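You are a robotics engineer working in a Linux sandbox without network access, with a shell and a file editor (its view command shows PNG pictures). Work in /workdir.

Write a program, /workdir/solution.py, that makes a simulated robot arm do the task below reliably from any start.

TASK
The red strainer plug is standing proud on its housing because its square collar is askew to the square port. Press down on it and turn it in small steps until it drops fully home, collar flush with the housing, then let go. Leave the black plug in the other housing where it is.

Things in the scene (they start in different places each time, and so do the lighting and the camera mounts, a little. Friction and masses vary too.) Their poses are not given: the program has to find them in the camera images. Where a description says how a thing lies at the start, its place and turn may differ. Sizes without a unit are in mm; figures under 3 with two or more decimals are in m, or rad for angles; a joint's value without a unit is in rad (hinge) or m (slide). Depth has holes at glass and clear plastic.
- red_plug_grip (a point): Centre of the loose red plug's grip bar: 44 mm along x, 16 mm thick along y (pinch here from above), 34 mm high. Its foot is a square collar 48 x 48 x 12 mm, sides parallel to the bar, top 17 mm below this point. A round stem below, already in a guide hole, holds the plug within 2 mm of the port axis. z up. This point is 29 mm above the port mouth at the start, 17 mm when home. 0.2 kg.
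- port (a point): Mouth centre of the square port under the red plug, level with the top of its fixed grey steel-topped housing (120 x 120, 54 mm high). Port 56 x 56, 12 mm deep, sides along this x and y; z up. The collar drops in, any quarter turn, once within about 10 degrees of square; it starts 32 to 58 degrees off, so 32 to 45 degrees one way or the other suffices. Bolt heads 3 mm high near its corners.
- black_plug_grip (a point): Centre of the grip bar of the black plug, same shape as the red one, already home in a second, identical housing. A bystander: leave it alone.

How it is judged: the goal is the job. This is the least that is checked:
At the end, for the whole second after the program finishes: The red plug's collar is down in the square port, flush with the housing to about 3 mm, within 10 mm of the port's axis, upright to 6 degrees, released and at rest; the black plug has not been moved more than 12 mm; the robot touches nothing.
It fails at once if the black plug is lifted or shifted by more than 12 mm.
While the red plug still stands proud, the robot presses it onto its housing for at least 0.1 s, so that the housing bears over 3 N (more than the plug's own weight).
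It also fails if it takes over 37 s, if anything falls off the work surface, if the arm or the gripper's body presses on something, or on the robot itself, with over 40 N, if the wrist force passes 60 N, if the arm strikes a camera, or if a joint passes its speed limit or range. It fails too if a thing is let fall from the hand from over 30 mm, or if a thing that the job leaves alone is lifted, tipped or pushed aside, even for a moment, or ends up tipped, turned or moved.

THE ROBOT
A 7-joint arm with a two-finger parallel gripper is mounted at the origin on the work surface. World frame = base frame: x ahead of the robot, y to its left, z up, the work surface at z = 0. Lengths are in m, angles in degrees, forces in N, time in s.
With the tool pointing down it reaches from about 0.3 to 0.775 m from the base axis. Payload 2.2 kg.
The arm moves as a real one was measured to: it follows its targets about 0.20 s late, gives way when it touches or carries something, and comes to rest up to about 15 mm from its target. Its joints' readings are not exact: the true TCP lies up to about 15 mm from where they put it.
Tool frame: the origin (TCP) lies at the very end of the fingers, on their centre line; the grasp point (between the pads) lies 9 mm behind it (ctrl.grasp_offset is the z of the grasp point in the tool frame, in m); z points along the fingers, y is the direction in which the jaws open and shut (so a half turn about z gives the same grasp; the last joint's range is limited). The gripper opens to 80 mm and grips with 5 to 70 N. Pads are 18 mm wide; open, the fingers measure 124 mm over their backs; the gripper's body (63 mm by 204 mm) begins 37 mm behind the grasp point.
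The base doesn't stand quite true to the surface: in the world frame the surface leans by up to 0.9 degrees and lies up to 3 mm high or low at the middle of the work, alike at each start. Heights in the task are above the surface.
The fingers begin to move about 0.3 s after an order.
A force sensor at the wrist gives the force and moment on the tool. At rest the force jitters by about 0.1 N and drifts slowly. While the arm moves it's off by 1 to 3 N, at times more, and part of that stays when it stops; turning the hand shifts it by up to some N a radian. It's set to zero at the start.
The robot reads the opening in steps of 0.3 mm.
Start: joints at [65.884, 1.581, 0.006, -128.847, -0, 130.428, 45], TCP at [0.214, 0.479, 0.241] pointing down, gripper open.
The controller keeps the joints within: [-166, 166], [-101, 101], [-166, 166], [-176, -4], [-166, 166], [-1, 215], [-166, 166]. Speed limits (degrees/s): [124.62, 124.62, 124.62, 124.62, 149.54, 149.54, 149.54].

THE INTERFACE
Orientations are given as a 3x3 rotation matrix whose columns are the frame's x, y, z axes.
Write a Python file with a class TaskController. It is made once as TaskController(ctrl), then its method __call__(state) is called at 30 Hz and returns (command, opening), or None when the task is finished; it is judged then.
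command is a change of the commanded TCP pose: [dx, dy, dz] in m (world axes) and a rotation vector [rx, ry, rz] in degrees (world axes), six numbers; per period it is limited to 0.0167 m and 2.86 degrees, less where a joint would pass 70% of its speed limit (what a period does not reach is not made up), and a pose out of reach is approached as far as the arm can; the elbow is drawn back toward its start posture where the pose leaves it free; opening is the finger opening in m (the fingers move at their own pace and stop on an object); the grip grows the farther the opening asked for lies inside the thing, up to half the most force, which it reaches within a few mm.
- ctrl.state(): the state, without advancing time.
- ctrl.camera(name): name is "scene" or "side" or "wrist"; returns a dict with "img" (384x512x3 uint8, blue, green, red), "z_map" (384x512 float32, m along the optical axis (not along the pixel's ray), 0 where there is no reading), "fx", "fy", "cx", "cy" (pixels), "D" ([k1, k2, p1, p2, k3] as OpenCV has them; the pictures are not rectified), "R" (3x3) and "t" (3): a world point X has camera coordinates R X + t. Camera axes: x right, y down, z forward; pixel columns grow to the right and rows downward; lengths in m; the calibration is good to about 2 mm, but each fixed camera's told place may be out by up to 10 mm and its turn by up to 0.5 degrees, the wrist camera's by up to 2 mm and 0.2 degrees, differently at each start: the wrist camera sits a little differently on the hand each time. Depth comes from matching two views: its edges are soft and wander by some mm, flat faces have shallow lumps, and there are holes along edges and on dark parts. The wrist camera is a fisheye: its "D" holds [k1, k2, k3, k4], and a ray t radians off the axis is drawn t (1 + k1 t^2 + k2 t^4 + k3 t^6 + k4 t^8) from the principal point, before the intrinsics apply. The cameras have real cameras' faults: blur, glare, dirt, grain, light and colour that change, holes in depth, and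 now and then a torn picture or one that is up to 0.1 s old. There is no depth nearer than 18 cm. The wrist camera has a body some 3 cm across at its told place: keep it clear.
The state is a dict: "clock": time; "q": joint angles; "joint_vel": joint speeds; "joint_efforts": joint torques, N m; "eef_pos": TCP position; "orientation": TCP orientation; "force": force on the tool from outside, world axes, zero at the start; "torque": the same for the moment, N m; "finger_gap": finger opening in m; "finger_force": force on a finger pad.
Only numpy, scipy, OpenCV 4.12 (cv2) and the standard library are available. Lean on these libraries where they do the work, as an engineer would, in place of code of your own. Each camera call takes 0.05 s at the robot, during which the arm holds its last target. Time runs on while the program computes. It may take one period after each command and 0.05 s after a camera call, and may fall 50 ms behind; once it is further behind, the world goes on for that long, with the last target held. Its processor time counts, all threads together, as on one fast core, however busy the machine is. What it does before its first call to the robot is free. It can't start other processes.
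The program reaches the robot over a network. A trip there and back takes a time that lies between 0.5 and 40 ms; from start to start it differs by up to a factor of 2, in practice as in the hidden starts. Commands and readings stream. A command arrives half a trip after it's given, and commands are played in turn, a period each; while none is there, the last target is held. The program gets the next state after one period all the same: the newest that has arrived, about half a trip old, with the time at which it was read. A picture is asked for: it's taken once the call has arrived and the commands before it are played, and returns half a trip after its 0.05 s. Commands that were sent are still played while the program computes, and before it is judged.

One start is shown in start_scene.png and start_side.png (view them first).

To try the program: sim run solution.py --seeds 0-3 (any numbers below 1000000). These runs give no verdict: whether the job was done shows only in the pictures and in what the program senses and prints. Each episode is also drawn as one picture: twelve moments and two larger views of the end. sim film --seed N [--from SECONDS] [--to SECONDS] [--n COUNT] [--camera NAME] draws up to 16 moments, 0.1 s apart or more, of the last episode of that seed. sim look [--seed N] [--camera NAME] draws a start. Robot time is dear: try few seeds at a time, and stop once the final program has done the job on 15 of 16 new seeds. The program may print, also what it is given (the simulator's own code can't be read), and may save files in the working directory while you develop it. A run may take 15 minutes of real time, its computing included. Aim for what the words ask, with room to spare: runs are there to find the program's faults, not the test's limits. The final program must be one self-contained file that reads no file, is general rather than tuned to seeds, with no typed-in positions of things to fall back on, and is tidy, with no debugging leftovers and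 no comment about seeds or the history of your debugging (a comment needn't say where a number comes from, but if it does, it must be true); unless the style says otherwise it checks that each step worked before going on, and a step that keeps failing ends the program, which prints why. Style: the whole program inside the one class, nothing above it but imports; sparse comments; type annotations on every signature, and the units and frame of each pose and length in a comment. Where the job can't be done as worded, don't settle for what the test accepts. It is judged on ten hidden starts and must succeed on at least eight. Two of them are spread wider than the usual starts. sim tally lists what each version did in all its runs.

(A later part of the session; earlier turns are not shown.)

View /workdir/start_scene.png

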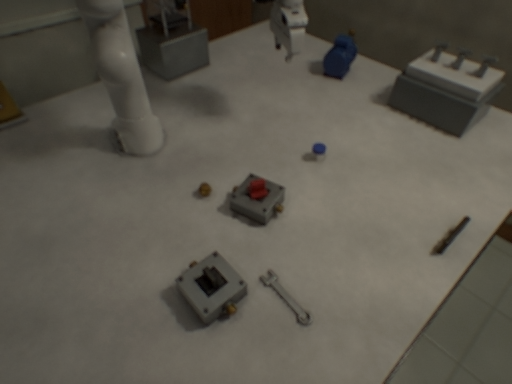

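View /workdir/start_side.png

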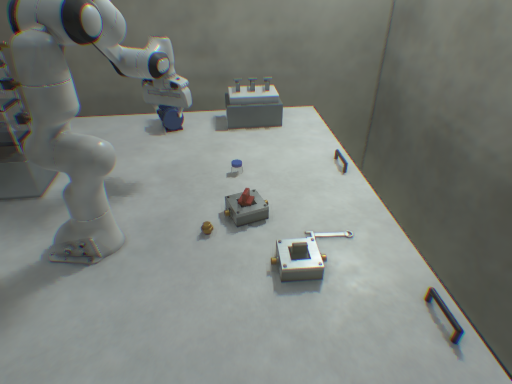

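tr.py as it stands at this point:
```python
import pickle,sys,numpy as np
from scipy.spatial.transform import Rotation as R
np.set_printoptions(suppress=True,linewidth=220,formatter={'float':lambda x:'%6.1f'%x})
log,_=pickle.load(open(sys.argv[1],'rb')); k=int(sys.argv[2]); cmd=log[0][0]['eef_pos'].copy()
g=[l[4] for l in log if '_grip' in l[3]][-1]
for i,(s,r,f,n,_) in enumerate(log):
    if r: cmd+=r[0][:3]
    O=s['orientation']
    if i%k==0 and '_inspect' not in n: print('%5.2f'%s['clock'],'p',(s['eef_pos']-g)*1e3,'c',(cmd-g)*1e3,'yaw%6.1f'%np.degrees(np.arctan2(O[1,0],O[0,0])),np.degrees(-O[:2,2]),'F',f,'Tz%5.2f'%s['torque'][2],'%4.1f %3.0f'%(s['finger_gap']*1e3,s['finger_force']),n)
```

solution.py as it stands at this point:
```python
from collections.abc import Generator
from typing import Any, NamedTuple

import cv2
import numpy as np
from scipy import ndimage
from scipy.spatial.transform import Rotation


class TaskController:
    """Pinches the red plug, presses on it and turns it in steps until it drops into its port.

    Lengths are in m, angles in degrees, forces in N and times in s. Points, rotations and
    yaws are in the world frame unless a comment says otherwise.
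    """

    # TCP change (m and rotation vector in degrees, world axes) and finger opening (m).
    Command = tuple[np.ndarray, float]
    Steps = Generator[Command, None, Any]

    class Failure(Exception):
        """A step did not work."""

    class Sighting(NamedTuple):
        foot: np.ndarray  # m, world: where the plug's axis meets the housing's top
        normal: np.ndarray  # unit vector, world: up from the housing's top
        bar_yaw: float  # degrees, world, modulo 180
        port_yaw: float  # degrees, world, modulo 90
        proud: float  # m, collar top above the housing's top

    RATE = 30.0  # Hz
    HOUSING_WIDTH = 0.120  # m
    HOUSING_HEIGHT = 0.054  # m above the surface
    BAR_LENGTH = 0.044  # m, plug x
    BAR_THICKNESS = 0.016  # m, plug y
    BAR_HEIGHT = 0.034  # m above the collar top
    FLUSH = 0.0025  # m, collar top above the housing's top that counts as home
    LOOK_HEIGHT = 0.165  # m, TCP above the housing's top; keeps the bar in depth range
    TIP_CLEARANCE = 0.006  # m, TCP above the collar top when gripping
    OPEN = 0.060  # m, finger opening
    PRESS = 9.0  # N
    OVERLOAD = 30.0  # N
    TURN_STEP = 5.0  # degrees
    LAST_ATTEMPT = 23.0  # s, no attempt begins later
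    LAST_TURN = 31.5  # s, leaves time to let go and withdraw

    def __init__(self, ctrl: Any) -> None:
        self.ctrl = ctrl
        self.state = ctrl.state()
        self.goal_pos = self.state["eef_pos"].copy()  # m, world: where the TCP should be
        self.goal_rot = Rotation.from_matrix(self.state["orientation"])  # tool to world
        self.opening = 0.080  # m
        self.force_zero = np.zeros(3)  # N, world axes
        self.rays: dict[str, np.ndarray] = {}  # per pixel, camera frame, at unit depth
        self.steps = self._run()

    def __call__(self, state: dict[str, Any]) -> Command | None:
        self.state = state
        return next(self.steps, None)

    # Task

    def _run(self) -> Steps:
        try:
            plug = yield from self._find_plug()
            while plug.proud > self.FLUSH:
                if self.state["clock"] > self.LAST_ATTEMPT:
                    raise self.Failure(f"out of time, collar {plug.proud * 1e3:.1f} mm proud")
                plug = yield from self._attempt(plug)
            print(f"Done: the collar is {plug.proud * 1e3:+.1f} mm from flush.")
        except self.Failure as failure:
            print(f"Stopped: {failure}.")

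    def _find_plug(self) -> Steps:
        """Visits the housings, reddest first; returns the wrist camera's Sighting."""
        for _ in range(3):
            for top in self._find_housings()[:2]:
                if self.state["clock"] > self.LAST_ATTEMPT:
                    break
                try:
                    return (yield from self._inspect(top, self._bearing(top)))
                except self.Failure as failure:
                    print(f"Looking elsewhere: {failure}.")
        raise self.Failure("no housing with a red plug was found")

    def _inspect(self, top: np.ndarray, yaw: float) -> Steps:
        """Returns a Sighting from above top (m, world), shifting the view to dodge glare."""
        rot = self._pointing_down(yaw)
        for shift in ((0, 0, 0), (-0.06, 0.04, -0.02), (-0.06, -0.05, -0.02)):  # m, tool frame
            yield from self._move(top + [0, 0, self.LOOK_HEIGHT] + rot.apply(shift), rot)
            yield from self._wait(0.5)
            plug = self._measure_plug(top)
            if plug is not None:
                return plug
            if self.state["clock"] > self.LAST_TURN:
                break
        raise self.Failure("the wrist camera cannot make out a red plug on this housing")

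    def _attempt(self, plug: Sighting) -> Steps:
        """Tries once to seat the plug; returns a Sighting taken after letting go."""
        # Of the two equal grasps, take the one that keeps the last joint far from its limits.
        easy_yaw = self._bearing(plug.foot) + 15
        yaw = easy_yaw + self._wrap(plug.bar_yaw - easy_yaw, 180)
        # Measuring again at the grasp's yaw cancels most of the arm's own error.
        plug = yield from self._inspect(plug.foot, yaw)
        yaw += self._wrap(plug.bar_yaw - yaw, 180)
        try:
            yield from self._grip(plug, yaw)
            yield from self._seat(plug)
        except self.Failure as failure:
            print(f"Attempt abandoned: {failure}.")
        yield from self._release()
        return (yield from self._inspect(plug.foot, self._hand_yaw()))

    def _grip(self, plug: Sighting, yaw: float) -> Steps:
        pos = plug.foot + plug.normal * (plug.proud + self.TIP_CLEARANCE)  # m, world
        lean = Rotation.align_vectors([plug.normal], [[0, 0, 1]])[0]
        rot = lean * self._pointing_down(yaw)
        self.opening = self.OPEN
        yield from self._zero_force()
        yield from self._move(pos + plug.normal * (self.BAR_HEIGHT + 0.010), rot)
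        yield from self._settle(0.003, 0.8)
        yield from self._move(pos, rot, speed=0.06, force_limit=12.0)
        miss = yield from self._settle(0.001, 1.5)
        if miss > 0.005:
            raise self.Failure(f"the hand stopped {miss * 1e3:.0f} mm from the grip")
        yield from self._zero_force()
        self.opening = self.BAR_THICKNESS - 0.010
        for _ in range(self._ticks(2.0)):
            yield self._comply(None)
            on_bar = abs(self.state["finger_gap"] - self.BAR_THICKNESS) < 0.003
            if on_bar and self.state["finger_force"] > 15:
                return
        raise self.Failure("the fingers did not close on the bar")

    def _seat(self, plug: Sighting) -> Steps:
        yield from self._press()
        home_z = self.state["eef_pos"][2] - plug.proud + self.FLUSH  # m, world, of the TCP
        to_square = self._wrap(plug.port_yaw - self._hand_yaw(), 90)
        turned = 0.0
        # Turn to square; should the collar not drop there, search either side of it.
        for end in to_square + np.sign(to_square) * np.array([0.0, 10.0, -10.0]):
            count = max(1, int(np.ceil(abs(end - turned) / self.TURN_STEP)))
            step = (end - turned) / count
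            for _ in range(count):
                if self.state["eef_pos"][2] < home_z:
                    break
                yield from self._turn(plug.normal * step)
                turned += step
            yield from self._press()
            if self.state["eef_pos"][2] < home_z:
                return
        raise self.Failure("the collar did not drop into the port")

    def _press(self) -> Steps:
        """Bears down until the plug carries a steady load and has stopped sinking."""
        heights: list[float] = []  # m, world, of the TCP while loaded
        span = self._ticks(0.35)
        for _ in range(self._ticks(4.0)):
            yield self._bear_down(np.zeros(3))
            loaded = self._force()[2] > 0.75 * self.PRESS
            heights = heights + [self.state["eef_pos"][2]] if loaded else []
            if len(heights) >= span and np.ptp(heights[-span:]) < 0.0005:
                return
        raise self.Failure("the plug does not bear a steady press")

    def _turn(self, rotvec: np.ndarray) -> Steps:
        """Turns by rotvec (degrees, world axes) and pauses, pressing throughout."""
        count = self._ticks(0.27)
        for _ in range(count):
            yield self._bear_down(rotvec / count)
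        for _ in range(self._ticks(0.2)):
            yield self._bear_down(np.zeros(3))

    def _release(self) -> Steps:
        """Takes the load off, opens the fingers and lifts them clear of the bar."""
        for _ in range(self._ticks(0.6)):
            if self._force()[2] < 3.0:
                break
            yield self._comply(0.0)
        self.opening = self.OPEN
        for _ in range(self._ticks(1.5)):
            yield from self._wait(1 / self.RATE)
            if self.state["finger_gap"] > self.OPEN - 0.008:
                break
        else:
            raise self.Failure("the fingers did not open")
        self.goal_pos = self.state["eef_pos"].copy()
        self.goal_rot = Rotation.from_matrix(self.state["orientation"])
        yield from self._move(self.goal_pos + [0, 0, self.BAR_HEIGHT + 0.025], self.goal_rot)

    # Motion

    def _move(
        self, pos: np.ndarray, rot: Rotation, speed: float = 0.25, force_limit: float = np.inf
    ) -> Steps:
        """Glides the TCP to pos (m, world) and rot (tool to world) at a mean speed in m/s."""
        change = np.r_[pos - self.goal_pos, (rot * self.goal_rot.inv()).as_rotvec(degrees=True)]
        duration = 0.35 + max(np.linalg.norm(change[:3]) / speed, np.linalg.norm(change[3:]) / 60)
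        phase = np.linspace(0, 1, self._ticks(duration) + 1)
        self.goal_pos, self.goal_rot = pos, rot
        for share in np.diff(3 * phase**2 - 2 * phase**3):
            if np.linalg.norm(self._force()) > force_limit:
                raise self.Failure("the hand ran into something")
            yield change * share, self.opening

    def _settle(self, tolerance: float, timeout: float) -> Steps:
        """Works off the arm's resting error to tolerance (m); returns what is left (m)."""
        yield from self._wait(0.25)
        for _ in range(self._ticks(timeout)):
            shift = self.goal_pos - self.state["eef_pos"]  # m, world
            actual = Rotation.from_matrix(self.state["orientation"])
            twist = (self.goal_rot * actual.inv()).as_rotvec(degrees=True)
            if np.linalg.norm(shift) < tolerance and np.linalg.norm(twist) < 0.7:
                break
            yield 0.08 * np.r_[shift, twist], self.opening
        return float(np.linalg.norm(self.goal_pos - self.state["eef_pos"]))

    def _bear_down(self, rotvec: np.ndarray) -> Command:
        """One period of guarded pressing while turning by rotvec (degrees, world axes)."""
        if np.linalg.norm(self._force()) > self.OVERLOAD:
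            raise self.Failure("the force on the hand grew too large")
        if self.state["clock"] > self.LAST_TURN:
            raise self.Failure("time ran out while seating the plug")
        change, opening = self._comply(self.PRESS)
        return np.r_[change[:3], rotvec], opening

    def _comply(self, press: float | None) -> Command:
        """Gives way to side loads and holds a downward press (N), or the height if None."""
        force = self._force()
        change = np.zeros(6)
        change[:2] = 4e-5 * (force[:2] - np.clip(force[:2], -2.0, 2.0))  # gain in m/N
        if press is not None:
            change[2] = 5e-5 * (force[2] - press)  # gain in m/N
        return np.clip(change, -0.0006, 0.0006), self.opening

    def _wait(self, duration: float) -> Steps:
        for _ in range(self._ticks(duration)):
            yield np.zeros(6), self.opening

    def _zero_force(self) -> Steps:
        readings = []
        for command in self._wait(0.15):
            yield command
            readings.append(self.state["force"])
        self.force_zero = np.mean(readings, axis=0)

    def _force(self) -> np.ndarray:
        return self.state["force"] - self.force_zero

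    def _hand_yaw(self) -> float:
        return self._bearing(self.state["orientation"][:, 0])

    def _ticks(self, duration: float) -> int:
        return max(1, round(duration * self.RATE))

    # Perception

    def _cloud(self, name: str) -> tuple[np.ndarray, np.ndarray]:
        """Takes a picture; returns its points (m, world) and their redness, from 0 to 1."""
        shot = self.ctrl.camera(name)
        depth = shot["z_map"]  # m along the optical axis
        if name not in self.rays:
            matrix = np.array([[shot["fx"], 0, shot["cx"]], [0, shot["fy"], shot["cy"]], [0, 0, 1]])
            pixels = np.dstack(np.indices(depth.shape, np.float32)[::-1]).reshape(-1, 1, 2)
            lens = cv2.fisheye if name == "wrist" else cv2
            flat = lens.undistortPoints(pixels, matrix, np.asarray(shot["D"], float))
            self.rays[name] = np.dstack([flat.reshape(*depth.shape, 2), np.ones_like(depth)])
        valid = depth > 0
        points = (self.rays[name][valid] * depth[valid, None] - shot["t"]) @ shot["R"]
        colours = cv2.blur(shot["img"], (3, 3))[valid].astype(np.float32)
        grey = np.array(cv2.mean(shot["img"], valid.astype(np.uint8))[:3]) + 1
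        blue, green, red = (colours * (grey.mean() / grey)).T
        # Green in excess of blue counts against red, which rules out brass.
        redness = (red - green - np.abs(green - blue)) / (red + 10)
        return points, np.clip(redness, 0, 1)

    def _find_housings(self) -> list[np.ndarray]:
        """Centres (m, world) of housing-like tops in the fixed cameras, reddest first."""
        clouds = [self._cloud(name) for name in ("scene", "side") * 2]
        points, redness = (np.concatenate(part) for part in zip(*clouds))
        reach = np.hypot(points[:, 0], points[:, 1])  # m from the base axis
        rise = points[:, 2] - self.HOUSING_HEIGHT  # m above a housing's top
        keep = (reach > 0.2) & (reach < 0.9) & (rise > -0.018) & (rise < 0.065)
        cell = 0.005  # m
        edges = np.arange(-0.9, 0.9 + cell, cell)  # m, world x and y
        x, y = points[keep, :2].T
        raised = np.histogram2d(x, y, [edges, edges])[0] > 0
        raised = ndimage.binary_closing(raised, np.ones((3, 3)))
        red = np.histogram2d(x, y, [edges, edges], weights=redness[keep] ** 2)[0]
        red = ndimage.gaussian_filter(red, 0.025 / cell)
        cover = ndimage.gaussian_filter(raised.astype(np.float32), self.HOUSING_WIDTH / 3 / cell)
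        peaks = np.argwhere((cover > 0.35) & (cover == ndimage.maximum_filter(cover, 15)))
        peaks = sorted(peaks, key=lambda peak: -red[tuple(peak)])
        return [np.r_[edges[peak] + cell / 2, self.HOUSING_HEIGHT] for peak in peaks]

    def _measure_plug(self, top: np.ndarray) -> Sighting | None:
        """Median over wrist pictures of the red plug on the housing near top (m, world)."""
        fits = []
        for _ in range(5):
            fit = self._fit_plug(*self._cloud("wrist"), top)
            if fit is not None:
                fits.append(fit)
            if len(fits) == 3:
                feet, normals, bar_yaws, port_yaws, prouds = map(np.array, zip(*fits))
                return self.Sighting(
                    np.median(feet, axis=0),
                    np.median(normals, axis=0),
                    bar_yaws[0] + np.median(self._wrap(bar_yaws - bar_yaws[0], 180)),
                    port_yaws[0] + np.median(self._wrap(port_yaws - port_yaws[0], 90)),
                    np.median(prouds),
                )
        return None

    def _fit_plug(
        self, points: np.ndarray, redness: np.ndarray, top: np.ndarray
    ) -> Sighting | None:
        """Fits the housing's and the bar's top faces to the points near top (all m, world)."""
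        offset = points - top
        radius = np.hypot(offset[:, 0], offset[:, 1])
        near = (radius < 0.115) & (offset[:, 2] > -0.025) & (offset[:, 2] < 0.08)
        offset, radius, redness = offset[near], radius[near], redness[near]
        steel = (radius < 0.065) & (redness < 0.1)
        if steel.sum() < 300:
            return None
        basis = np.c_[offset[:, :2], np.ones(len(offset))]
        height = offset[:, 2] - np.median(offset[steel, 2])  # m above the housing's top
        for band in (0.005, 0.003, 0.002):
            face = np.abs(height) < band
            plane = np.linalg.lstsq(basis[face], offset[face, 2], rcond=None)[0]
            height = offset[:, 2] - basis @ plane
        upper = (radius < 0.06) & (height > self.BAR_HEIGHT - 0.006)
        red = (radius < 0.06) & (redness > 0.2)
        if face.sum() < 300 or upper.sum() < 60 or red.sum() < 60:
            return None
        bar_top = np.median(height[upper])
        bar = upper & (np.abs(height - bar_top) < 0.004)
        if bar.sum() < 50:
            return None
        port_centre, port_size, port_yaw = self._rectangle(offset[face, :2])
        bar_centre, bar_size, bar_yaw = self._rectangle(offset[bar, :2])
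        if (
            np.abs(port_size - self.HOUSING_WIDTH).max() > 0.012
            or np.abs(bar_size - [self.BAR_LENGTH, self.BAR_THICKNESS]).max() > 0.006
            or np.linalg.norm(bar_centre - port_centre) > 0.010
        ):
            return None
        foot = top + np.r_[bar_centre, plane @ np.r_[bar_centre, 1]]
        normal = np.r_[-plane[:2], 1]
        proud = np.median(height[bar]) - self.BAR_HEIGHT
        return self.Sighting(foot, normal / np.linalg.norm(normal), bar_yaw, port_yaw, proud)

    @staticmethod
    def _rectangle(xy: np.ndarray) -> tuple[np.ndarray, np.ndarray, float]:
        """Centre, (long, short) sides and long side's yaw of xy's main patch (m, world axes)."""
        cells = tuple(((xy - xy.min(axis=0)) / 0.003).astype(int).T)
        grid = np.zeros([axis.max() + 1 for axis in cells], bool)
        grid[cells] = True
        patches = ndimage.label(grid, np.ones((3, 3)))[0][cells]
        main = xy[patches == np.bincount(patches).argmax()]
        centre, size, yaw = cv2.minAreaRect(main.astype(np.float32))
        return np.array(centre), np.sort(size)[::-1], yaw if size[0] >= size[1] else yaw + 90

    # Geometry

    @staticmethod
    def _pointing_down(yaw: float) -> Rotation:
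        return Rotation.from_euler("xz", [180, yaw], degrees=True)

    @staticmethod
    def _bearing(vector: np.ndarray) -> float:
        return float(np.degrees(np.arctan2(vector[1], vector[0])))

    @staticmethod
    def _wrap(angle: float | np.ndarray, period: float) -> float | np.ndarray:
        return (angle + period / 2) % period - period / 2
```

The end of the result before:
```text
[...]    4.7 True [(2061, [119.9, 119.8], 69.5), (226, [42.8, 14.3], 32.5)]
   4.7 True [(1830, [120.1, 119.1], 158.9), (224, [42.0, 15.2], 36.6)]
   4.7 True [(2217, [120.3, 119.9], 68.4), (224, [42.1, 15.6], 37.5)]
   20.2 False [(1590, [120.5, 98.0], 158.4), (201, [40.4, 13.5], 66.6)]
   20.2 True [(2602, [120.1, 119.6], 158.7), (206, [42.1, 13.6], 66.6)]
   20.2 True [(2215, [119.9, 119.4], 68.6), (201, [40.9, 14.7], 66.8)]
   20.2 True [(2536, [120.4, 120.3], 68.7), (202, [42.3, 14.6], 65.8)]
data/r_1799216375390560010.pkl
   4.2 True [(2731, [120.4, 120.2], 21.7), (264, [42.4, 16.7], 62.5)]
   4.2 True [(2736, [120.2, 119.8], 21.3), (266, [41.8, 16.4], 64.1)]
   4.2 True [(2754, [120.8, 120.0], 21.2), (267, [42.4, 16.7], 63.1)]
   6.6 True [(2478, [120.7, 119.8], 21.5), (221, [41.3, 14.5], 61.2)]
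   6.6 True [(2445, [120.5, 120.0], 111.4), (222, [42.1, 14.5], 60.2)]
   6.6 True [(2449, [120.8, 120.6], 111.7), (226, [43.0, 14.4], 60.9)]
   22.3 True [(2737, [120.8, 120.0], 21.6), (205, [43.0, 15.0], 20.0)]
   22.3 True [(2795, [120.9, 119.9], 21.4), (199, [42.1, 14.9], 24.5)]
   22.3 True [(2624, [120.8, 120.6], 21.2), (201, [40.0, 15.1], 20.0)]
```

```bash
cd /workdir; python3 - <<'E'
s=open('solution.py').read()
def rep(a,b):
    global s
    assert s.count(a)==1,a
    s=s.replace(a,b)
a=s.index('        """Median over wrist'); b=s.index('    def _fit_plug')
s=s[:a]+'''        """Measures the red plug on the housing near top (m, world) with the wrist camera."""
        for _ in range(3):
            plug = self._fit_plug(*self._pooled_cloud(("wrist",) * 3), top)
            if plug is not None:
                return plug
        return None

'''+s[b:]
rep('''        clouds = [self._cloud(name) for name in ("scene", "side") * 2]
        points, redness = (np.concatenate(part) for part in zip(*clouds))
''','''        points, redness = self._pooled_cloud(("scene", "side") * 2)
''')
rep('''    def _find_housings(''','''    def _pooled_cloud(self, names: tuple[str, ...]) -> tuple[np.ndarray, np.ndarray]:
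        """Points (m, world) and redness of several pictures, which fill each other's holes."""
        points, redness = zip(*(self._cloud(name) for name in names))
        return np.concatenate(points), np.concatenate(redness)

    def _find_housings(''')
rep("steel.sum() < 300","steel.sum() < 600")
rep("face.sum() < 300 or upper.sum() < 60 or red.sum() < 60","face.sum() < 600 or upper.sum() < 120 or red.sum() < 150")
rep("bar.sum() < 50","bar.sum() < 100")
rep("self.BAR_THICKNESS]).max() > 0.006","self.BAR_THICKNESS]).max() > 0.008")
rep('''        plug = yield from self._inspect(plug.foot, yaw)
''','''        try:
            plug = yield from self._inspect(plug.foot, yaw)
        except self.Failure as failure:
            print(f"Keeping the earlier measurement: {failure}.")
''')
rep('''        for _ in range(self._ticks(0.6)):
            if self._force()''','''        for _ in range(self._ticks(1.3)):
            if self._force()''')
rep("5e-5 * (force[2]","9e-5 * (force[2]")
rep("-0.0006, 0.0006","-0.001, 0.001")
rep("self._settle(0.001, 1.5)","self._settle(0.0015, 1.5)")
rep("LAST_TURN = 31.5","LAST_TURN = 31.0")
rep("LAST_ATTEMPT = 23.0","LAST_ATTEMPT = 22.0")
open('solution.py','w').write(s)
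E
cat solution.py wrap.txt > dev.py; sim run dev.py --seeds 2-5;  python3 tr.py $(ls data/r_*|tail -1) 6 | grep -v _grip/
```

```text
seed 2: ran (20.25 s)
  peaks (forces smoothed over 0.04 s; joint_speed as a share of its limit): {'wrist_N': 11.21, 'joint_speed': 0.19}
  printed:
    housings [[0.593, 0.213, 0.054], [0.558, -0.142, 0.054], [0.158, 0.898, 0.054]]
    3.0 3 (array([0.6005, 0.1976, 0.0605]), array([-0.024,  0.028,  0.999]), 'bar 23.5 port 162.2 off -41.3 proud 11.7')
    4.2 3 (array([0.6   , 0.1964, 0.06  ]), array([-0.025,  0.028,  0.999]), 'bar 25.7 port 162.2 off -43.5 proud 11.6')
    18.7 3 (array([0.6001, 0.1944, 0.0599]), array([-0.023,  0.028,  0.999]), 'bar 161.6 port 162.2 off 0.5 proud -0.4')
    Done: the collar is -0.4 mm from flush.
    data/r_1799216566050816521.pkl
seed 3: ran (23.45 s)
  peaks (forces smoothed over 0.04 s; joint_speed as a share of its limit): {'wrist_N': 12.1, 'joint_speed': 0.44}
  printed:
    housings [[0.588, -0.267, 0.054], [0.503, 0.193, 0.054], [0.153, 0.898, 0.054]]
    4.5 3 (array([ 0.588 , -0.2853,  0.0657]), array([-0.006,  0.037,  0.999]), 'bar 47.3 port 4.7 off -42.6 proud 11.8')
    6.8 3 (array([ 0.5874, -0.2846,  0.0648]), array([-0.005,  0.037,  0.999]), 'bar 45.9 port 94.5 off -41.3 proud 11.9')
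    21.9 3 (array([ 0.5875, -0.2873,  0.0648]), array([-0.005,  0.037,  0.999]), 'bar 3.3 port 94.6 off 1.3 proud -0.1')
    Done: the collar is -0.1 mm from flush.
    data/r_1799216567891456738.pkl
seed 4: ran (20.24 s)
  peaks (forces smoothed over 0.04 s; joint_speed as a share of its limit): {'wrist_N': 12.93, 'joint_speed': 0.2}
  printed:
    housings [[0.613, 0.143, 0.054], [0.578, -0.217, 0.054], [0.148, 0.863, 0.054]]
    3.2 3 (array([0.6312, 0.1349, 0.059 ]), array([-0.021,  0.028,  0.999]), 'bar 24.1 port 161.7 off -42.4 proud 11.9')
    4.5 3 (array([0.6315, 0.1341, 0.0585]), array([-0.02 ,  0.028,  0.999]), 'bar 24.7 port 71.9 off -42.9 proud 11.8')
    18.7 3 (array([0.6315, 0.1302, 0.0584]), array([-0.022,  0.029,  0.999]), 'bar 160.5 port 71.3 off 0.8 proud -0.1')
    Done: the collar is -0.1 mm from flush.
    data/r_1799216565950319059.pkl
seed 5: ran (20.78 s)
  peaks (forces smoothed over 0.04 s; joint_speed as a share of its limit): {'wrist_N': 11.74, 'joint_speed': 0.46}
  printed:
    housings [[0.403, -0.252, 0.054], [0.583, 0.218, 0.054], [0.143, 0.898, 0.054]]
    4.2 3 (array([ 0.4107, -0.2628,  0.0631]), array([-0.007,  0.033,  0.999]), 'bar 35.4 port 171.4 off -44.0 proud 11.6')
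    6.4 3 (array([ 0.4117, -0.2598,  0.063 ]), array([-0.008,  0.032,  0.999]), 'bar 34.6 port 81.0 off -43.6 proud 11.9')
    Attempt abandoned: the force on the hand grew too large.
    19.2 3 (array([ 0.4089, -0.263 ,  0.063 ]), array([-0.007,  0.034,  0.999]), 'bar 172.5 port 171.2 off -1.3 proud -0.3')
    Done: the collar is -0.3 mm from flush.
    data/r_1799216566123146833.pkl
seed 2 drawn, picture: /workdir/pics/film_12_2.png
seed 3 drawn, picture: /workdir/pics/film_12_3.png
seed 4 drawn, picture: /workdir/pics/film_12_4.png
seed 5 drawn, picture: /workdir/pics/film_12_5.png
4 run
11.57 p [  -0.6    0.6    0.0] c [   4.2   -6.8   -2.1] yaw  45.8 [  -0.3    2.2] F [  -0.1    0.0    0.1] Tz-0.00 60.0   0 _grip
11.77 p [  -0.4    0.4    0.3] c [   4.2   -6.8   -2.1] yaw  45.8 [  -0.4    2.2] F [   0.1   -0.3   -0.0] Tz-0.01 60.0   0 _grip
11.97 p [  -0.4    0.4    0.2] c [   4.2   -6.8   -2.1] yaw  45.8 [  -0.4    2.2] F [  -0.0   -0.2   -0.0] Tz-0.01 53.1   0 _grip
12.17 p [  -0.4    0.4    0.2] c [   4.2   -6.8   -2.1] yaw  45.8 [  -0.4    2.2] F [   0.2   -0.4   -0.1] Tz 0.01 33.6   0 _grip
12.37 p [  -0.3    0.4    0.2] c [   4.2   -6.8   -2.8] yaw  45.8 [  -0.4    2.2] F [  -0.2    0.1    0.5] Tz-0.01 16.0  34 _seat/_press
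12.57 p [  -0.4    0.4    0.2] c [   4.2   -6.8   -7.3] yaw  45.8 [  -0.4    2.2] F [  -0.6    0.2    1.5] Tz-0.01 16.0  34 _seat/_press
12.77 p [  -0.4    0.4    0.1] c [   4.2   -6.8  -10.6] yaw  45.8 [  -0.4    2.2] F [  -1.1    0.6    3.8] Tz-0.01 16.0  34 _seat/_press
12.97 p [  -0.4    0.4    0.1] c [   4.2   -6.8  -13.0] yaw  45.8 [  -0.4    2.2] F [  -1.8    0.8    5.1] Tz-0.02 16.0  34 _seat/_press
13.17 p [  -0.3    0.4    0.0] c [   4.2   -6.8  -14.6] yaw  45.8 [  -0.4    2.2] F [  -1.9    0.9    6.6] Tz-0.01 16.0  34 _seat/_press
13.37 p [  -0.2    0.3    0.0] c [   4.2   -6.8  -15.7] yaw  45.8 [  -0.4    2.3] F [  -2.0    1.0    7.2] Tz-0.01 16.0  34 _seat/_press
13.57 p [  -0.1    0.3    0.0] c [   4.1   -6.8  -16.6] yaw  45.8 [  -0.4    2.3] F [  -2.2    1.1    7.7] Tz-0.01 16.0  34 _seat/_turn
13.77 p [   0.0    0.2   -0.0] c [   4.1   -6.8  -17.1] yaw  45.5 [  -0.5    2.3] F [  -1.9    0.7    8.3] Tz 0.05 16.0  34 _seat/_turn
13.97 p [   0.5   -0.3   -0.0] c [   4.1   -6.8  -17.6] yaw  43.0 [  -0.6    2.3] F [  -1.0    1.4    8.1] Tz 0.04 16.0  34 _seat/_turn
14.17 p [   0.8   -0.6   -0.0] c [   4.1   -6.8  -17.8] yaw  41.8 [  -0.6    2.4] F [  -1.0    1.5    8.4] Tz 0.05 16.0  34 _seat/_turn
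14.37 p [   1.0   -0.7   -0.0] c [   4.1   -6.7  -18.0] yaw  39.7 [  -0.6    2.4] F [  -0.6    2.0    9.0] Tz 0.08 16.0  35 _seat/_turn
14.57 p [   1.1   -0.5   -0.0] c [   4.1   -6.7  -18.1] yaw  37.7 [  -0.5    2.5] F [  -0.9    1.7    8.7] Tz 0.07 16.0  35 _seat/_turn
14.77 p [   1.2   -0.4   -0.0] c [   4.1   -6.7  -18.1] yaw  36.2 [  -0.5    2.6] F [  -1.2    2.3    8.9] Tz 0.07 16.0  35 _seat/_turn
14.97 p [   1.3   -0.2    0.0] c [   4.1   -6.6  -18.0] yaw  33.7 [  -0.4    2.8] F [  -2.0    2.6    9.4] Tz 0.08 16.0  35 _seat/_turn
15.17 p [   1.3   -0.1    0.0] c [   4.1   -6.5  -17.8] yaw  32.6 [  -0.4    2.8] F [  -1.3    3.0    9.8] Tz 0.08 16.0  35 _seat/_turn
15.37 p [   1.4    0.0    0.1] c [   4.0   -6.2  -17.5] yaw  29.9 [  -0.3    2.9] F [  -2.6    3.4   10.0] Tz 0.05 16.0  35 _seat/_turn
15.57 p [   1.5    0.2    0.1] c [   3.8   -5.9  -17.0] yaw  28.7 [  -0.3    3.0] F [  -3.3    3.6    9.9] Tz 0.08 16.0  35 _seat/_turn
15.77 p [   1.6    0.3    0.1] c [   3.4   -5.4  -16.5] yaw  26.5 [  -0.3    3.0] F [  -4.3    4.4    9.9] Tz 0.06 16.0  35 _seat/_turn
15.97 p [   1.7    0.6    0.1] c [   2.7   -4.9  -16.0] yaw  24.5 [  -0.2    3.2] F [  -4.7    3.9    9.9] Tz 0.07 16.0  35 _seat/_turn
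16.17 p [   1.7    0.8    0.1] c [   2.1   -4.3  -15.7] yaw  22.9 [  -0.2    3.2] F [  -4.3    4.4    9.5] Tz 0.06 16.0  35 _seat/_turn
16.37 p [   1.8    1.3    0.0] c [   1.6   -3.8  -15.3] yaw  20.3 [  -0.1    3.2] F [  -4.4    4.0    9.5] Tz 0.04 16.0  35 _seat/_turn
16.57 p [   1.8    1.6   -0.0] c [   1.1   -3.2  -15.0] yaw  19.2 [  -0.1    3.2] F [  -4.0    4.5    9.8] Tz 0.08 16.0  35 _seat/_turn
16.77 p [   1.6    1.8   -0.3] c [   0.6   -2.7  -14.9] yaw  16.4 [  -0.1    3.3] F [  -3.5    3.9    8.4] Tz 0.02 16.0  34 _seat/_turn
16.97 p [   1.4    2.0   -0.5] c [   0.3   -2.3  -15.5] yaw  15.1 [  -0.0    3.3] F [  -3.1    4.0    8.3] Tz 0.07 16.0  34 _seat/_turn
17.17 p [   1.4    2.2   -0.8] c [   0.1   -1.8  -16.0] yaw  12.8 [  -0.0    3.3] F [  -2.6    4.0    7.4] Tz 0.05 16.0  34 _seat/_turn
17.37 p [  -1.5    1.4   -6.5] c [   0.1   -1.7  -20.2] yaw  10.6 [   0.5    3.3] F [   2.7    0.2   -2.5] Tz-0.08 16.0  34 _seat/_turn
17.57 p [  -1.5    0.9  -11.5] c [   0.3   -1.7  -23.3] yaw   9.0 [   0.5    3.3] F [  -0.6    1.1    5.2] Tz 0.05 15.7  35 _seat/_turn
17.77 p [  -1.5    0.8  -11.6] c [   0.3   -1.7  -25.1] yaw   6.4 [   0.4    3.2] F [  -0.7    1.4    6.1] Tz 0.04 15.7  35 _seat/_press
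17.97 p [  -1.6    0.8  -11.6] c [   0.3   -1.7  -26.5] yaw   5.7 [   0.4    3.2] F [  -0.9    1.2    6.8] Tz 0.05 15.7  35 _seat/_press
18.17 p [  -1.6    0.8  -11.6] c [   0.3   -1.7  -27.4] yaw   5.6 [   0.4    3.2] F [  -1.3    1.4    7.5] Tz 0.06 15.7  35 _seat/_press
18.37 p [  -1.6    0.8  -11.7] c [   0.3   -1.7  -24.9] yaw   5.5 [   0.4    3.2] F [  -1.4    1.4    8.0] Tz 0.05 15.7  35 _release
18.57 p [  -1.6    0.8  -11.7] c [   0.3   -1.7  -20.5] yaw   5.4 [   0.4    3.2] F [  -1.4    1.5    8.1] Tz 0.05 15.7  35 _release
18.77 p [  -1.5    0.8  -11.6] c [   0.3   -1.7  -16.6] yaw   5.4 [   0.4    3.2] F [  -1.2    1.5    6.8] Tz 0.04 15.7  35 _release
18.97 p [  -1.4    0.8  -11.5] c [   0.3   -1.7  -13.6] yaw   5.3 [   0.4    3.2] F [  -0.9    1.3    5.1] Tz 0.02 15.7  35 _release
19.17 p [  -1.3    0.8  -11.5] c [   0.3   -1.7  -11.3] yaw   5.2 [   0.4    3.2] F [  -0.4    0.7    3.5] Tz 0.01 15.7  35 _release
19.37 p [  -1.2    0.8  -11.4] c [   0.3   -1.7  -10.1] yaw   5.2 [   0.4    3.2] F [  -0.6    0.5    2.6] Tz 0.01 15.7  35 _release/_wait
19.57 p [  -1.2    0.8  -11.4] c [   0.3   -1.7  -10.1] yaw   5.1 [   0.4    3.2] F [  -0.5    0.5    2.4] Tz 0.02 15.7  35 _release/_wait
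19.77 p [  -1.3    0.4  -11.4] c [   0.3   -1.7  -10.1] yaw   5.0 [   0.4    3.2] F [   0.5   -0.5    0.3] Tz 0.01 22.9   0 _release/_wait
19.97 p [  -1.6    0.0  -11.5] c [   0.3   -1.7  -10.1] yaw   5.0 [   0.3    3.1] F [  -0.1   -0.3    0.1] Tz 0.02 42.4   0 _release/_wait
20.17 p [  -1.5    0.2  -11.5] c [   0.3   -1.7   -2.7] yaw   4.9 [   0.3    3.0] F [   0.3   -0.3    0.4] Tz-0.01 59.0   0 _release/_move
20.37 p [  -0.6    0.0  -10.3] c [   0.3   -1.7   24.3] yaw   4.9 [   0.2    3.1] F [  -0.2   -0.3   -0.7] Tz-0.01 60.0   0 _release/_move
20.57 p [   2.5   -1.0    6.3] c [   0.3   -1.7   46.8] yaw   4.8 [  -0.1    3.1] F [   1.0   -0.5   -0.4] Tz-0.01 60.0   0 _release/_move
```

```bash
cd /workdir; python3 tr.py data/r_1799216566123146833.pkl 1 | grep -B16 -A8 -m1 _release; python3 - <<'E'
import pickle,glob,numpy as np
for f in sorted(glob.glob('data/r_*')):
    log,_=pickle.load(open(f,'rb')); F=np.array([np.linalg.norm(l[2]) for l in log]); i=F.argmax(); print(log[i][3],F[i-3:i+4].round(1))
E
```

```text
15.85 p [   0.8    0.8   -1.3] c [   0.5    0.1  -16.0] yaw   3.0 [  -1.0    2.0] F [  -1.7    2.0    8.5] Tz 0.07 15.7  35 _seat/_turn
15.88 p [   0.8    0.9   -1.3] c [   0.5    0.1  -16.0] yaw   2.6 [  -1.0    2.0] F [  -2.1    2.4    8.2] Tz 0.03 15.7  35 _seat/_turn
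15.92 p [   0.8    0.9   -1.4] c [   0.5    0.1  -16.1] yaw   2.3 [  -1.0    2.0] F [  -2.6    2.4    8.6] Tz 0.06 15.7  35 _seat/_turn
15.95 p [   0.8    1.0   -1.4] c [   0.4    0.1  -16.1] yaw   1.8 [  -1.0    2.0] F [  -2.4    2.5    8.3] Tz 0.07 15.7  35 _seat/_turn
15.98 p [   0.8    1.0   -1.5] c [   0.4    0.1  -16.2] yaw   1.3 [  -1.0    2.0] F [  -2.4    2.0    8.4] Tz 0.04 15.7  35 _seat/_turn
16.02 p [   0.8    1.1   -1.5] c [   0.4    0.1  -16.3] yaw   0.8 [  -1.0    2.0] F [  -1.9    2.2    8.3] Tz 0.06 15.7  35 _seat/_turn
16.05 p [   0.8    1.1   -1.6] c [   0.4    0.1  -16.3] yaw   0.3 [  -1.0    2.0] F [  -2.1    2.3    8.1] Tz 0.04 15.7  35 _seat/_turn
16.08 p [   0.8    1.2   -1.7] c [   0.4    0.1  -16.4] yaw  -0.2 [  -1.0    2.0] F [  -1.6    2.0    8.2] Tz 0.03 15.7  35 _seat/_turn
16.12 p [   0.8    1.2   -1.8] c [   0.4    0.1  -16.5] yaw  -0.6 [  -1.0    2.0] F [  -1.9    2.0    8.2] Tz 0.05 15.7  35 _seat/_turn
16.15 p [   0.8    1.2   -1.9] c [   0.4    0.1  -16.6] yaw  -0.9 [  -1.0    2.0] F [  -2.0    1.4    8.1] Tz 0.04 15.7  35 _seat/_turn
16.18 p [   0.7    1.2   -2.5] c [   0.4    0.1  -17.4] yaw  -1.2 [  -1.0    2.0] F [   0.6   -0.4   -0.5] Tz-0.03 15.7  35 _seat/_turn
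16.22 p [   0.2    1.3   -3.9] c [   0.4    0.1  -18.3] yaw  -1.4 [  -0.9    2.0] F [   0.7   -0.7   -0.8] Tz-0.03 15.7  35 _seat/_turn
16.25 p [  -0.4    1.3   -5.6] c [   0.4    0.1  -19.2] yaw  -1.6 [  -0.8    2.0] F [   0.4   -1.0   -1.2] Tz-0.01 15.7  35 _seat/_turn
16.28 p [  -1.1    1.3   -7.6] c [   0.4    0.1  -20.1] yaw  -1.8 [  -0.7    1.9] F [   0.7   -0.5   -1.3] Tz-0.01 15.7  35 _seat/_turn
16.32 p [  -1.7    1.4   -9.6] c [   0.4    0.1  -21.1] yaw  -2.0 [  -0.6    1.9] F [   0.6   -0.6   -1.5] Tz-0.03 15.7  35 _seat/_turn
16.35 p [  -2.3    1.4  -11.5] c [   0.4    0.1  -22.0] yaw  -2.3 [  -0.5    1.9] F [   0.3   -0.5   -0.9] Tz-0.02 15.7  35 _seat/_turn
16.38 p [  -2.4    1.3  -13.0] c [   0.1    0.4  -21.0] yaw  -2.7 [  -0.6    1.9] F [ -10.3    8.3   38.0] Tz-0.08 15.7  35 _release
16.42 p [  -2.0    1.0  -12.8] c [   0.1    0.4  -20.5] yaw  -3.2 [  -0.7    2.0] F [  -0.7   -0.7    5.1] Tz 0.02 15.7  35 _release
16.45 p [  -1.9    0.8  -12.8] c [   0.1    0.4  -20.2] yaw  -3.7 [  -0.7    2.0] F [   0.2    0.1    3.2] Tz-0.00 15.7  35 _release
16.48 p [  -1.9    0.8  -12.9] c [   0.1    0.4  -19.8] yaw  -4.2 [  -0.7    2.0] F [   0.2    0.2    4.6] Tz 0.02 15.7  35 _release
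16.52 p [  -1.9    0.7  -12.8] c [   0.1    0.4  -19.4] yaw  -4.7 [  -0.7    2.0] F [  -0.1   -0.0    4.3] Tz-0.01 15.7  35 _release
16.55 p [  -1.9    0.6  -12.8] c [   0.1    0.4  -19.1] yaw  -5.1 [  -0.7    2.0] F [  -0.1   -0.3    3.4] Tz-0.01 15.7  35 _release
16.58 p [  -1.9    0.6  -12.8] c [   0.1    0.4  -19.1] yaw  -5.4 [  -0.7    2.0] F [   0.3    0.0    3.0] Tz-0.02 15.7  35 _release/_wait
16.62 p [  -1.9    0.6  -12.8] c [   0.1    0.4  -19.1] yaw  -5.6 [  -0.7    2.0] F [  -0.1   -0.1    3.3] Tz-0.02 15.7  35 _release/_wait
16.65 p [  -1.9    0.6  -12.8] c [   0.1    0.4  -19.1] yaw  -5.8 [  -0.7    2.0] F [  -0.1   -0.0    3.6] Tz-0.01 15.7  35 _release/_wait
_seat/_turn [14.7 16.3 17.1 17.4 17.2 16.8 16.6]
_seat/_turn [ 2.5  4.8  2.9 29.6  1.6  4.4  5.2]
_seat/_turn [10.1 10.7 10.5 10.7 10.4 10.2  9.9]
_seat/_turn [ 9.6  9.6  9.  10.1  9.9  9.5  9.3]
_release [ 1.6  1.7  1.  40.3  5.2  3.2  4.6]
_seat/_turn [11.7 11.8 11.8 12.  11.6 11.7 11.7]
```

```bash
cd /workdir; python3 - <<'E'
s=open('solution.py').read()
def rep(a,b):
    global s
    assert s.count(a)==1,a
    s=s.replace(a,b)
rep("from collections.abc","from collections import deque\nfrom collections.abc")
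rep("PRESS = 9.0","PRESS = 7.0")
rep('''        self.force_zero = np.zeros(3)  # N, world axes
''','''        self.forces = deque([self.state["force"]], maxlen=3)  # N, world axes
        self.force_zero = np.zeros(3)  # N, world axes
''')
rep('''        self.state = state
''','''        self.state = state
        self.forces.append(state["force"])
''')
rep('''        return self.state["force"] - self.force_zero''','''        """Force on the hand (N, world axes); the median hides the collar's landing tap."""
        return np.median(self.forces, axis=0) - self.force_zero''')
open('solution.py','w').write(s)
E
cat solution.py wrap.txt > dev.py; sim run dev.py --seeds 6-8
sed 's/to_square = self._wrap(plug.port_yaw - self._hand_yaw(), 90)/to_square = self._wrap(plug.port_yaw - self._hand_yaw(), 90) * (0.15 if self.state["clock"] < 17 else 1)/' dev.py > fault.py; sim run fault.py --seeds 2
python3 - <<'E'
import pickle,glob,numpy as np
for f in sorted(glob.glob('data/r_*'))[-4:]:
    log,_=pickle.load(open(f,'rb')); F=np.array([np.linalg.norm(l[0]['force']) for l in log]); Z=np.array([l[2][2] for l in log if '_turn' in l[3]]); print(F.max().round(1),np.percentile(Z,[20,50,80]).round(1))
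E
```

```text
seed 6: ran (19.12 s)
  peaks (forces smoothed over 0.04 s; joint_speed as a share of its limit): {'wrist_N': 11.09, 'joint_speed': 0.18}
  printed:
    housings [[0.538, 0.193, 0.054], [0.593, -0.137, 0.054], [0.158, 0.898, 0.054]]
    2.9 3 (array([0.544 , 0.1781, 0.0612]), array([-0.021,  0.023,  1.   ]), 'bar 28.1 port 175.2 off -32.9 proud 11.7')
    4.1 3 (array([0.5444, 0.1779, 0.0608]), array([-0.021,  0.023,  1.   ]), 'bar 26.9 port 85.1 off -31.8 proud 11.7')
    17.6 3 (array([0.5457, 0.1755, 0.0607]), array([-0.023,  0.025,  0.999]), 'bar 173.2 port 175.2 off 2.0 proud -0.2')
    Done: the collar is -0.2 mm from flush.
    data/r_1799216976766063917.pkl
seed 7: ran (21.68 s)
  peaks (forces smoothed over 0.04 s; joint_speed as a share of its limit): {'wrist_N': 9.39, 'joint_speed': 0.4}
  printed:
    housings [[0.553, -0.212, 0.054], [0.518, 0.258, 0.054], [0.143, 0.898, 0.054]]
    4.3 3 (array([ 0.5618, -0.2279,  0.0653]), array([-0.007,  0.035,  0.999]), 'bar 28.0 port 168.7 off -39.4 proud 11.6')
    6.2 3 (array([ 0.5611, -0.2286,  0.0649]), array([-0.008,  0.037,  0.999]), 'bar 26.6 port 168.4 off -38.2 proud 11.6')
    20.1 3 (array([ 0.5609, -0.2305,  0.0647]), array([-0.007,  0.036,  0.999]), 'bar 169.1 port 78.3 off -0.7 proud -0.3')
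    Done: the collar is -0.3 mm from flush.
    data/r_1799216977988568132.pkl
seed 8: ran (19.61 s)
  peaks (forces smoothed over 0.04 s; joint_speed as a share of its limit): {'wrist_N': 9.92, 'joint_speed': 0.26}
  printed:
    housings [[0.513, 0.298, 0.054], [0.593, -0.232, 0.054], [0.153, 0.898, 0.054]]
    2.6 3 (array([0.5165, 0.3072, 0.0581]), array([-0.026,  0.023,  0.999]), 'bar 50.8 port 14.1 off -36.7 proud 11.8')
    4.0 3 (array([0.5173, 0.3075, 0.0581]), array([-0.028,  0.021,  0.999]), 'bar 50.7 port 14.2 off -36.5 proud 11.8')
    18.0 3 (array([0.5194, 0.306 , 0.0581]), array([-0.026,  0.023,  0.999]), 'bar 12.4 port 104.2 off 1.8 proud -0.2')
    Done: the collar is -0.2 mm from flush.
    data/r_1799216977477416836.pkl
seed 6 drawn, picture: /workdir/pics/film_15_6.png
seed 7 drawn, picture: /workdir/pics/film_15_7.png
seed 8 drawn, picture: /workdir/pics/film_15_8.png
3 run
seed 2: ran (36.27 s)
  peaks (forces smoothed over 0.04 s; joint_speed as a share of its limit): {'wrist_N': 11.56, 'joint_speed': 0.19}
  printed:
    housings [[0.593, 0.213, 0.054], [0.558, -0.142, 0.054], [0.158, 0.898, 0.054]]
    3.0 3 (array([0.6005, 0.1976, 0.0605]), array([-0.024,  0.028,  0.999]), 'bar 23.5 port 162.2 off -41.3 proud 11.7')
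    4.2 3 (array([0.6   , 0.1964, 0.06  ]), array([-0.025,  0.028,  0.999]), 'bar 25.7 port 162.2 off -43.5 proud 11.6')
    Attempt abandoned: the collar did not drop into the port.
    18.3 3 (array([0.6019, 0.1959, 0.0598]), array([-0.025,  0.028,  0.999]), 'bar 27.1 port 162.1 off -44.9 proud 11.6')
    19.4 3 (array([0.6023, 0.1956, 0.0598]), array([-0.025,  0.027,  0.999]), 'bar 26.7 port 162.1 off -44.6 proud 11.7')
    Attempt abandoned: time ran out while seating the plug.
    34.7 3 (array([0.599 , 0.194 , 0.0598]), array([-0.023,  0.028,  0.999]), 'bar 160.8 port 72.0 off 1.1 proud -0.3')
    Done: the collar is -0.3 mm from flush.
    data/r_1799217010139859438.pkl
seed 2 drawn, picture: /workdir/pics/film_16_2.png
1 run
15.6 [5.9 6.7 7. ]
8.3 [6.3 6.7 7.1]
16.3 [6.4 7.  7.5]
11.8 [6.4 7.  7.6]
```

```bash
cd /workdir; sed -i 's/LAST_TURN = 31.0/LAST_TURN = 30.5/' solution.py; grep -n "LAST_TURN =" solution.py; sim run solution.py --seeds 100-107
```

```text
46:    LAST_TURN = 30.5  # s, leaves time to let go and withdraw
seed 100: ran (20.75 s)
  peaks (forces smoothed over 0.04 s; joint_speed as a share of its limit): {'wrist_N': 10.59, 'joint_speed': 0.26}
  printed:
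    Done: the collar is -0.3 mm from flush.
seed 101: ran (22.32 s)
  peaks (forces smoothed over 0.04 s; joint_speed as a share of its limit): {'wrist_N': 12.82, 'joint_speed': 0.45}
  printed:
    Done: the collar is -0.2 mm from flush.
seed 102: ran (19.83 s)
  peaks (forces smoothed over 0.04 s; joint_speed as a share of its limit): {'wrist_N': 11.51, 'joint_speed': 0.34}
  printed:
    Done: the collar is -0.4 mm from flush.
seed 103: ran (24.44 s)
  peaks (forces smoothed over 0.04 s; joint_speed as a share of its limit): {'wrist_N': 13.91, 'joint_speed': 0.46}
  printed:
    Done: the collar is -0.3 mm from flush.
seed 104: ran (20.6 s)
  peaks (forces smoothed over 0.04 s; joint_speed as a share of its limit): {'wrist_N': 10.37, 'joint_speed': 0.24}
  printed:
    Done: the collar is -0.2 mm from flush.
seed 105: ran (19.92 s)
  peaks (forces smoothed over 0.04 s; joint_speed as a share of its limit): {'wrist_N': 10.45, 'joint_speed': 0.2}
  printed:
    Done: the collar is -0.2 mm from flush.
seed 106: ran (21.05 s)
  peaks (forces smoothed over 0.04 s; joint_speed as a share of its limit): {'wrist_N': 9.72, 'joint_speed': 0.46}
  printed:
    Done: the collar is -0.4 mm from flush.
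seed 107: ran (19.47 s)
  peaks (forces smoothed over 0.04 s; joint_speed as a share of its limit): {'wrist_N': 9.1, 'joint_speed': 0.29}
  printed:
    Done: the collar is -0.1 mm from flush.
seed 100 drawn, picture: /workdir/pics/film_24_100.png
seed 101 drawn, picture: /workdir/pics/film_24_101.png
seed 102 drawn, picture: /workdir/pics/film_24_102.png
seed 103 drawn, picture: /workdir/pics/film_24_103.png
seed 104 drawn, picture: /workdir/pics/film_24_104.png
seed 105 drawn, picture: /workdir/pics/film_24_105.png
seed 106 drawn, picture: /workdir/pics/film_24_106.png
seed 107 drawn, picture: /workdir/pics/film_24_107.png
8 run
```

```bash
cd /workdir; sim run solution.py --seeds 108-115 | grep -v drawn; python3 - <<'E'
import cv2,glob,numpy as np
T=[]
for s in range(100,116):
    im=cv2.imread(glob.glob(f'pics/film_*_{s}.png')[0])
    t=np.hstack([cv2.resize(im[845:945,245:345],(220,220),interpolation=cv2.INTER_CUBIC),im[820:1040,780:1030]]); cv2.putText(t,str(s),(4,16),0,.6,(0,255,255),2); T.append(t)
cv2.imwrite('a.png',np.vstack([np.hstack(T[i:i+4]) for i in range(0,16,4)]))
E
sim tally
```

View /workdir/a.png

```text
seed 108: ran (20.52 s)
  peaks (forces smoothed over 0.04 s; joint_speed as a share of its limit): {'wrist_N': 8.43, 'joint_speed': 0.29}
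  printed:
    Done: the collar is -0.2 mm from flush.
seed 109: ran (22.8 s)
  peaks (forces smoothed over 0.04 s; joint_speed as a share of its limit): {'wrist_N': 11.07, 'joint_speed': 0.45}
  printed:
    Done: the collar is -0.1 mm from flush.
seed 110: ran (21.32 s)
  peaks (forces smoothed over 0.04 s; joint_speed as a share of its limit): {'wrist_N': 12.78, 'joint_speed': 0.4}
  printed:
    Done: the collar is -0.3 mm from flush.
seed 111: ran (19.42 s)
  peaks (forces smoothed over 0.04 s; joint_speed as a share of its limit): {'wrist_N': 8.1, 'joint_speed': 0.37}
  printed:
    Done: the collar is -0.1 mm from flush.
seed 112: ran (18.38 s)
  peaks (forces smoothed over 0.04 s; joint_speed as a share of its limit): {'wrist_N': 8.32, 'joint_speed': 0.22}
  printed:
    Done: the collar is -0.3 mm from flush.
seed 113: ran (20.53 s)
  peaks (forces smoothed over 0.04 s; joint_speed as a share of its limit): {'wrist_N': 11.1, 'joint_speed': 0.31}
  printed:
    Done: the collar is -0.1 mm from flush.
seed 114: ran (22.56 s)
  peaks (forces smoothed over 0.04 s; joint_speed as a share of its limit): {'wrist_N': 8.58, 'joint_speed': 0.47}
  printed:
    Done: the collar is -0.2 mm from flush.
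seed 115: ran (23.54 s)
  peaks (forces smoothed over 0.04 s; joint_speed as a share of its limit): {'wrist_N': 9.82, 'joint_speed': 0.47}
  printed:
    Done: the collar is -0.2 mm from flush.
8 run
version 1, probe0.py: 2 runs, on seeds 0-1; peak wrist force 0 N, highest fall 0 mm, largest shift of a thing to be left alone 0 mm
version 2, probe1.py: 4 runs, on seeds 0-3; peak wrist force 1 N, highest fall 0 mm, largest shift of a thing to be left alone 0 mm
version 3, dev.py: 2 runs, on seeds 0-1; peak wrist force 17 N, highest fall 0 mm, largest shift of a thing to be left alone 0 mm
version 4, dev.py: 4 runs, on seeds 2-5; peak wrist force 13 N, highest fall 0 mm, largest shift of a thing to be left alone 0 mm
version 5, dev.py: 3 runs, on seeds 6-8; peak wrist force 11 N, highest fall 0 mm, largest shift of a thing to be left alone 0 mm
version 6, fault.py: 1 runs, on seeds 2; peak wrist force 12 N, highest fall 0 mm, largest shift of a thing to be left alone 0 mm
version 7, solution.py as it stands: 16 runs, on seeds 100-115; peak wrist force 14 N, highest fall 0 mm, largest shift of a thing to be left alone 0 mm
```

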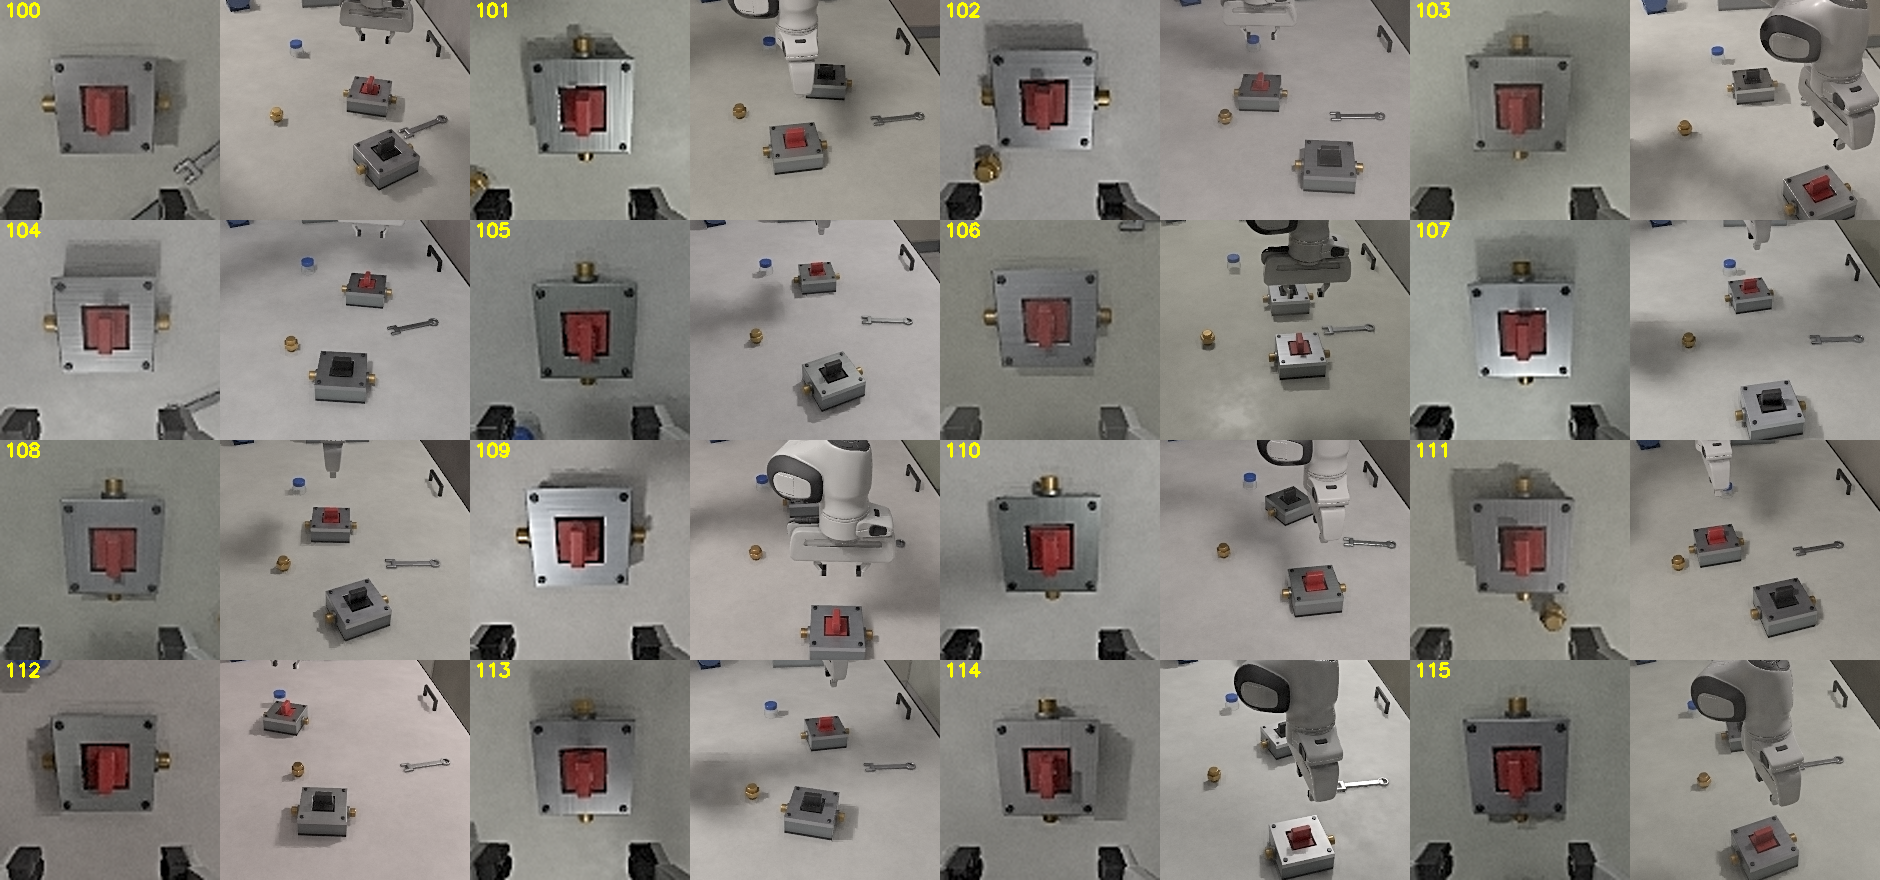

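```bash
cd /workdir; rm -rf probe0.py probe1.py v.py off.py off2.py tr.py dev.py fault.py wrap.txt a.png b.png data __pycache__; python3 -B -c "import solution"; grep -nE "seed|pickle|open\(|print\(" solution.py; sim tally | tail -1; ls
```

```text
73:            print(f"Done: the collar is {plug.proud * 1e3:+.1f} mm from flush.")
75:            print(f"Stopped: {failure}.")
86:                    print(f"Looking elsewhere: {failure}.")
111:            print(f"Keeping the earlier measurement: {failure}.")
117:            print(f"Attempt abandoned: {failure}.")
version 7, solution.py as it stands: 16 runs, on seeds 100-115; peak wrist force 14 N, highest fall 0 mm, largest shift of a thing to be left alone 0 mm
pics
solution.py
start_scene.png
start_side.png
```

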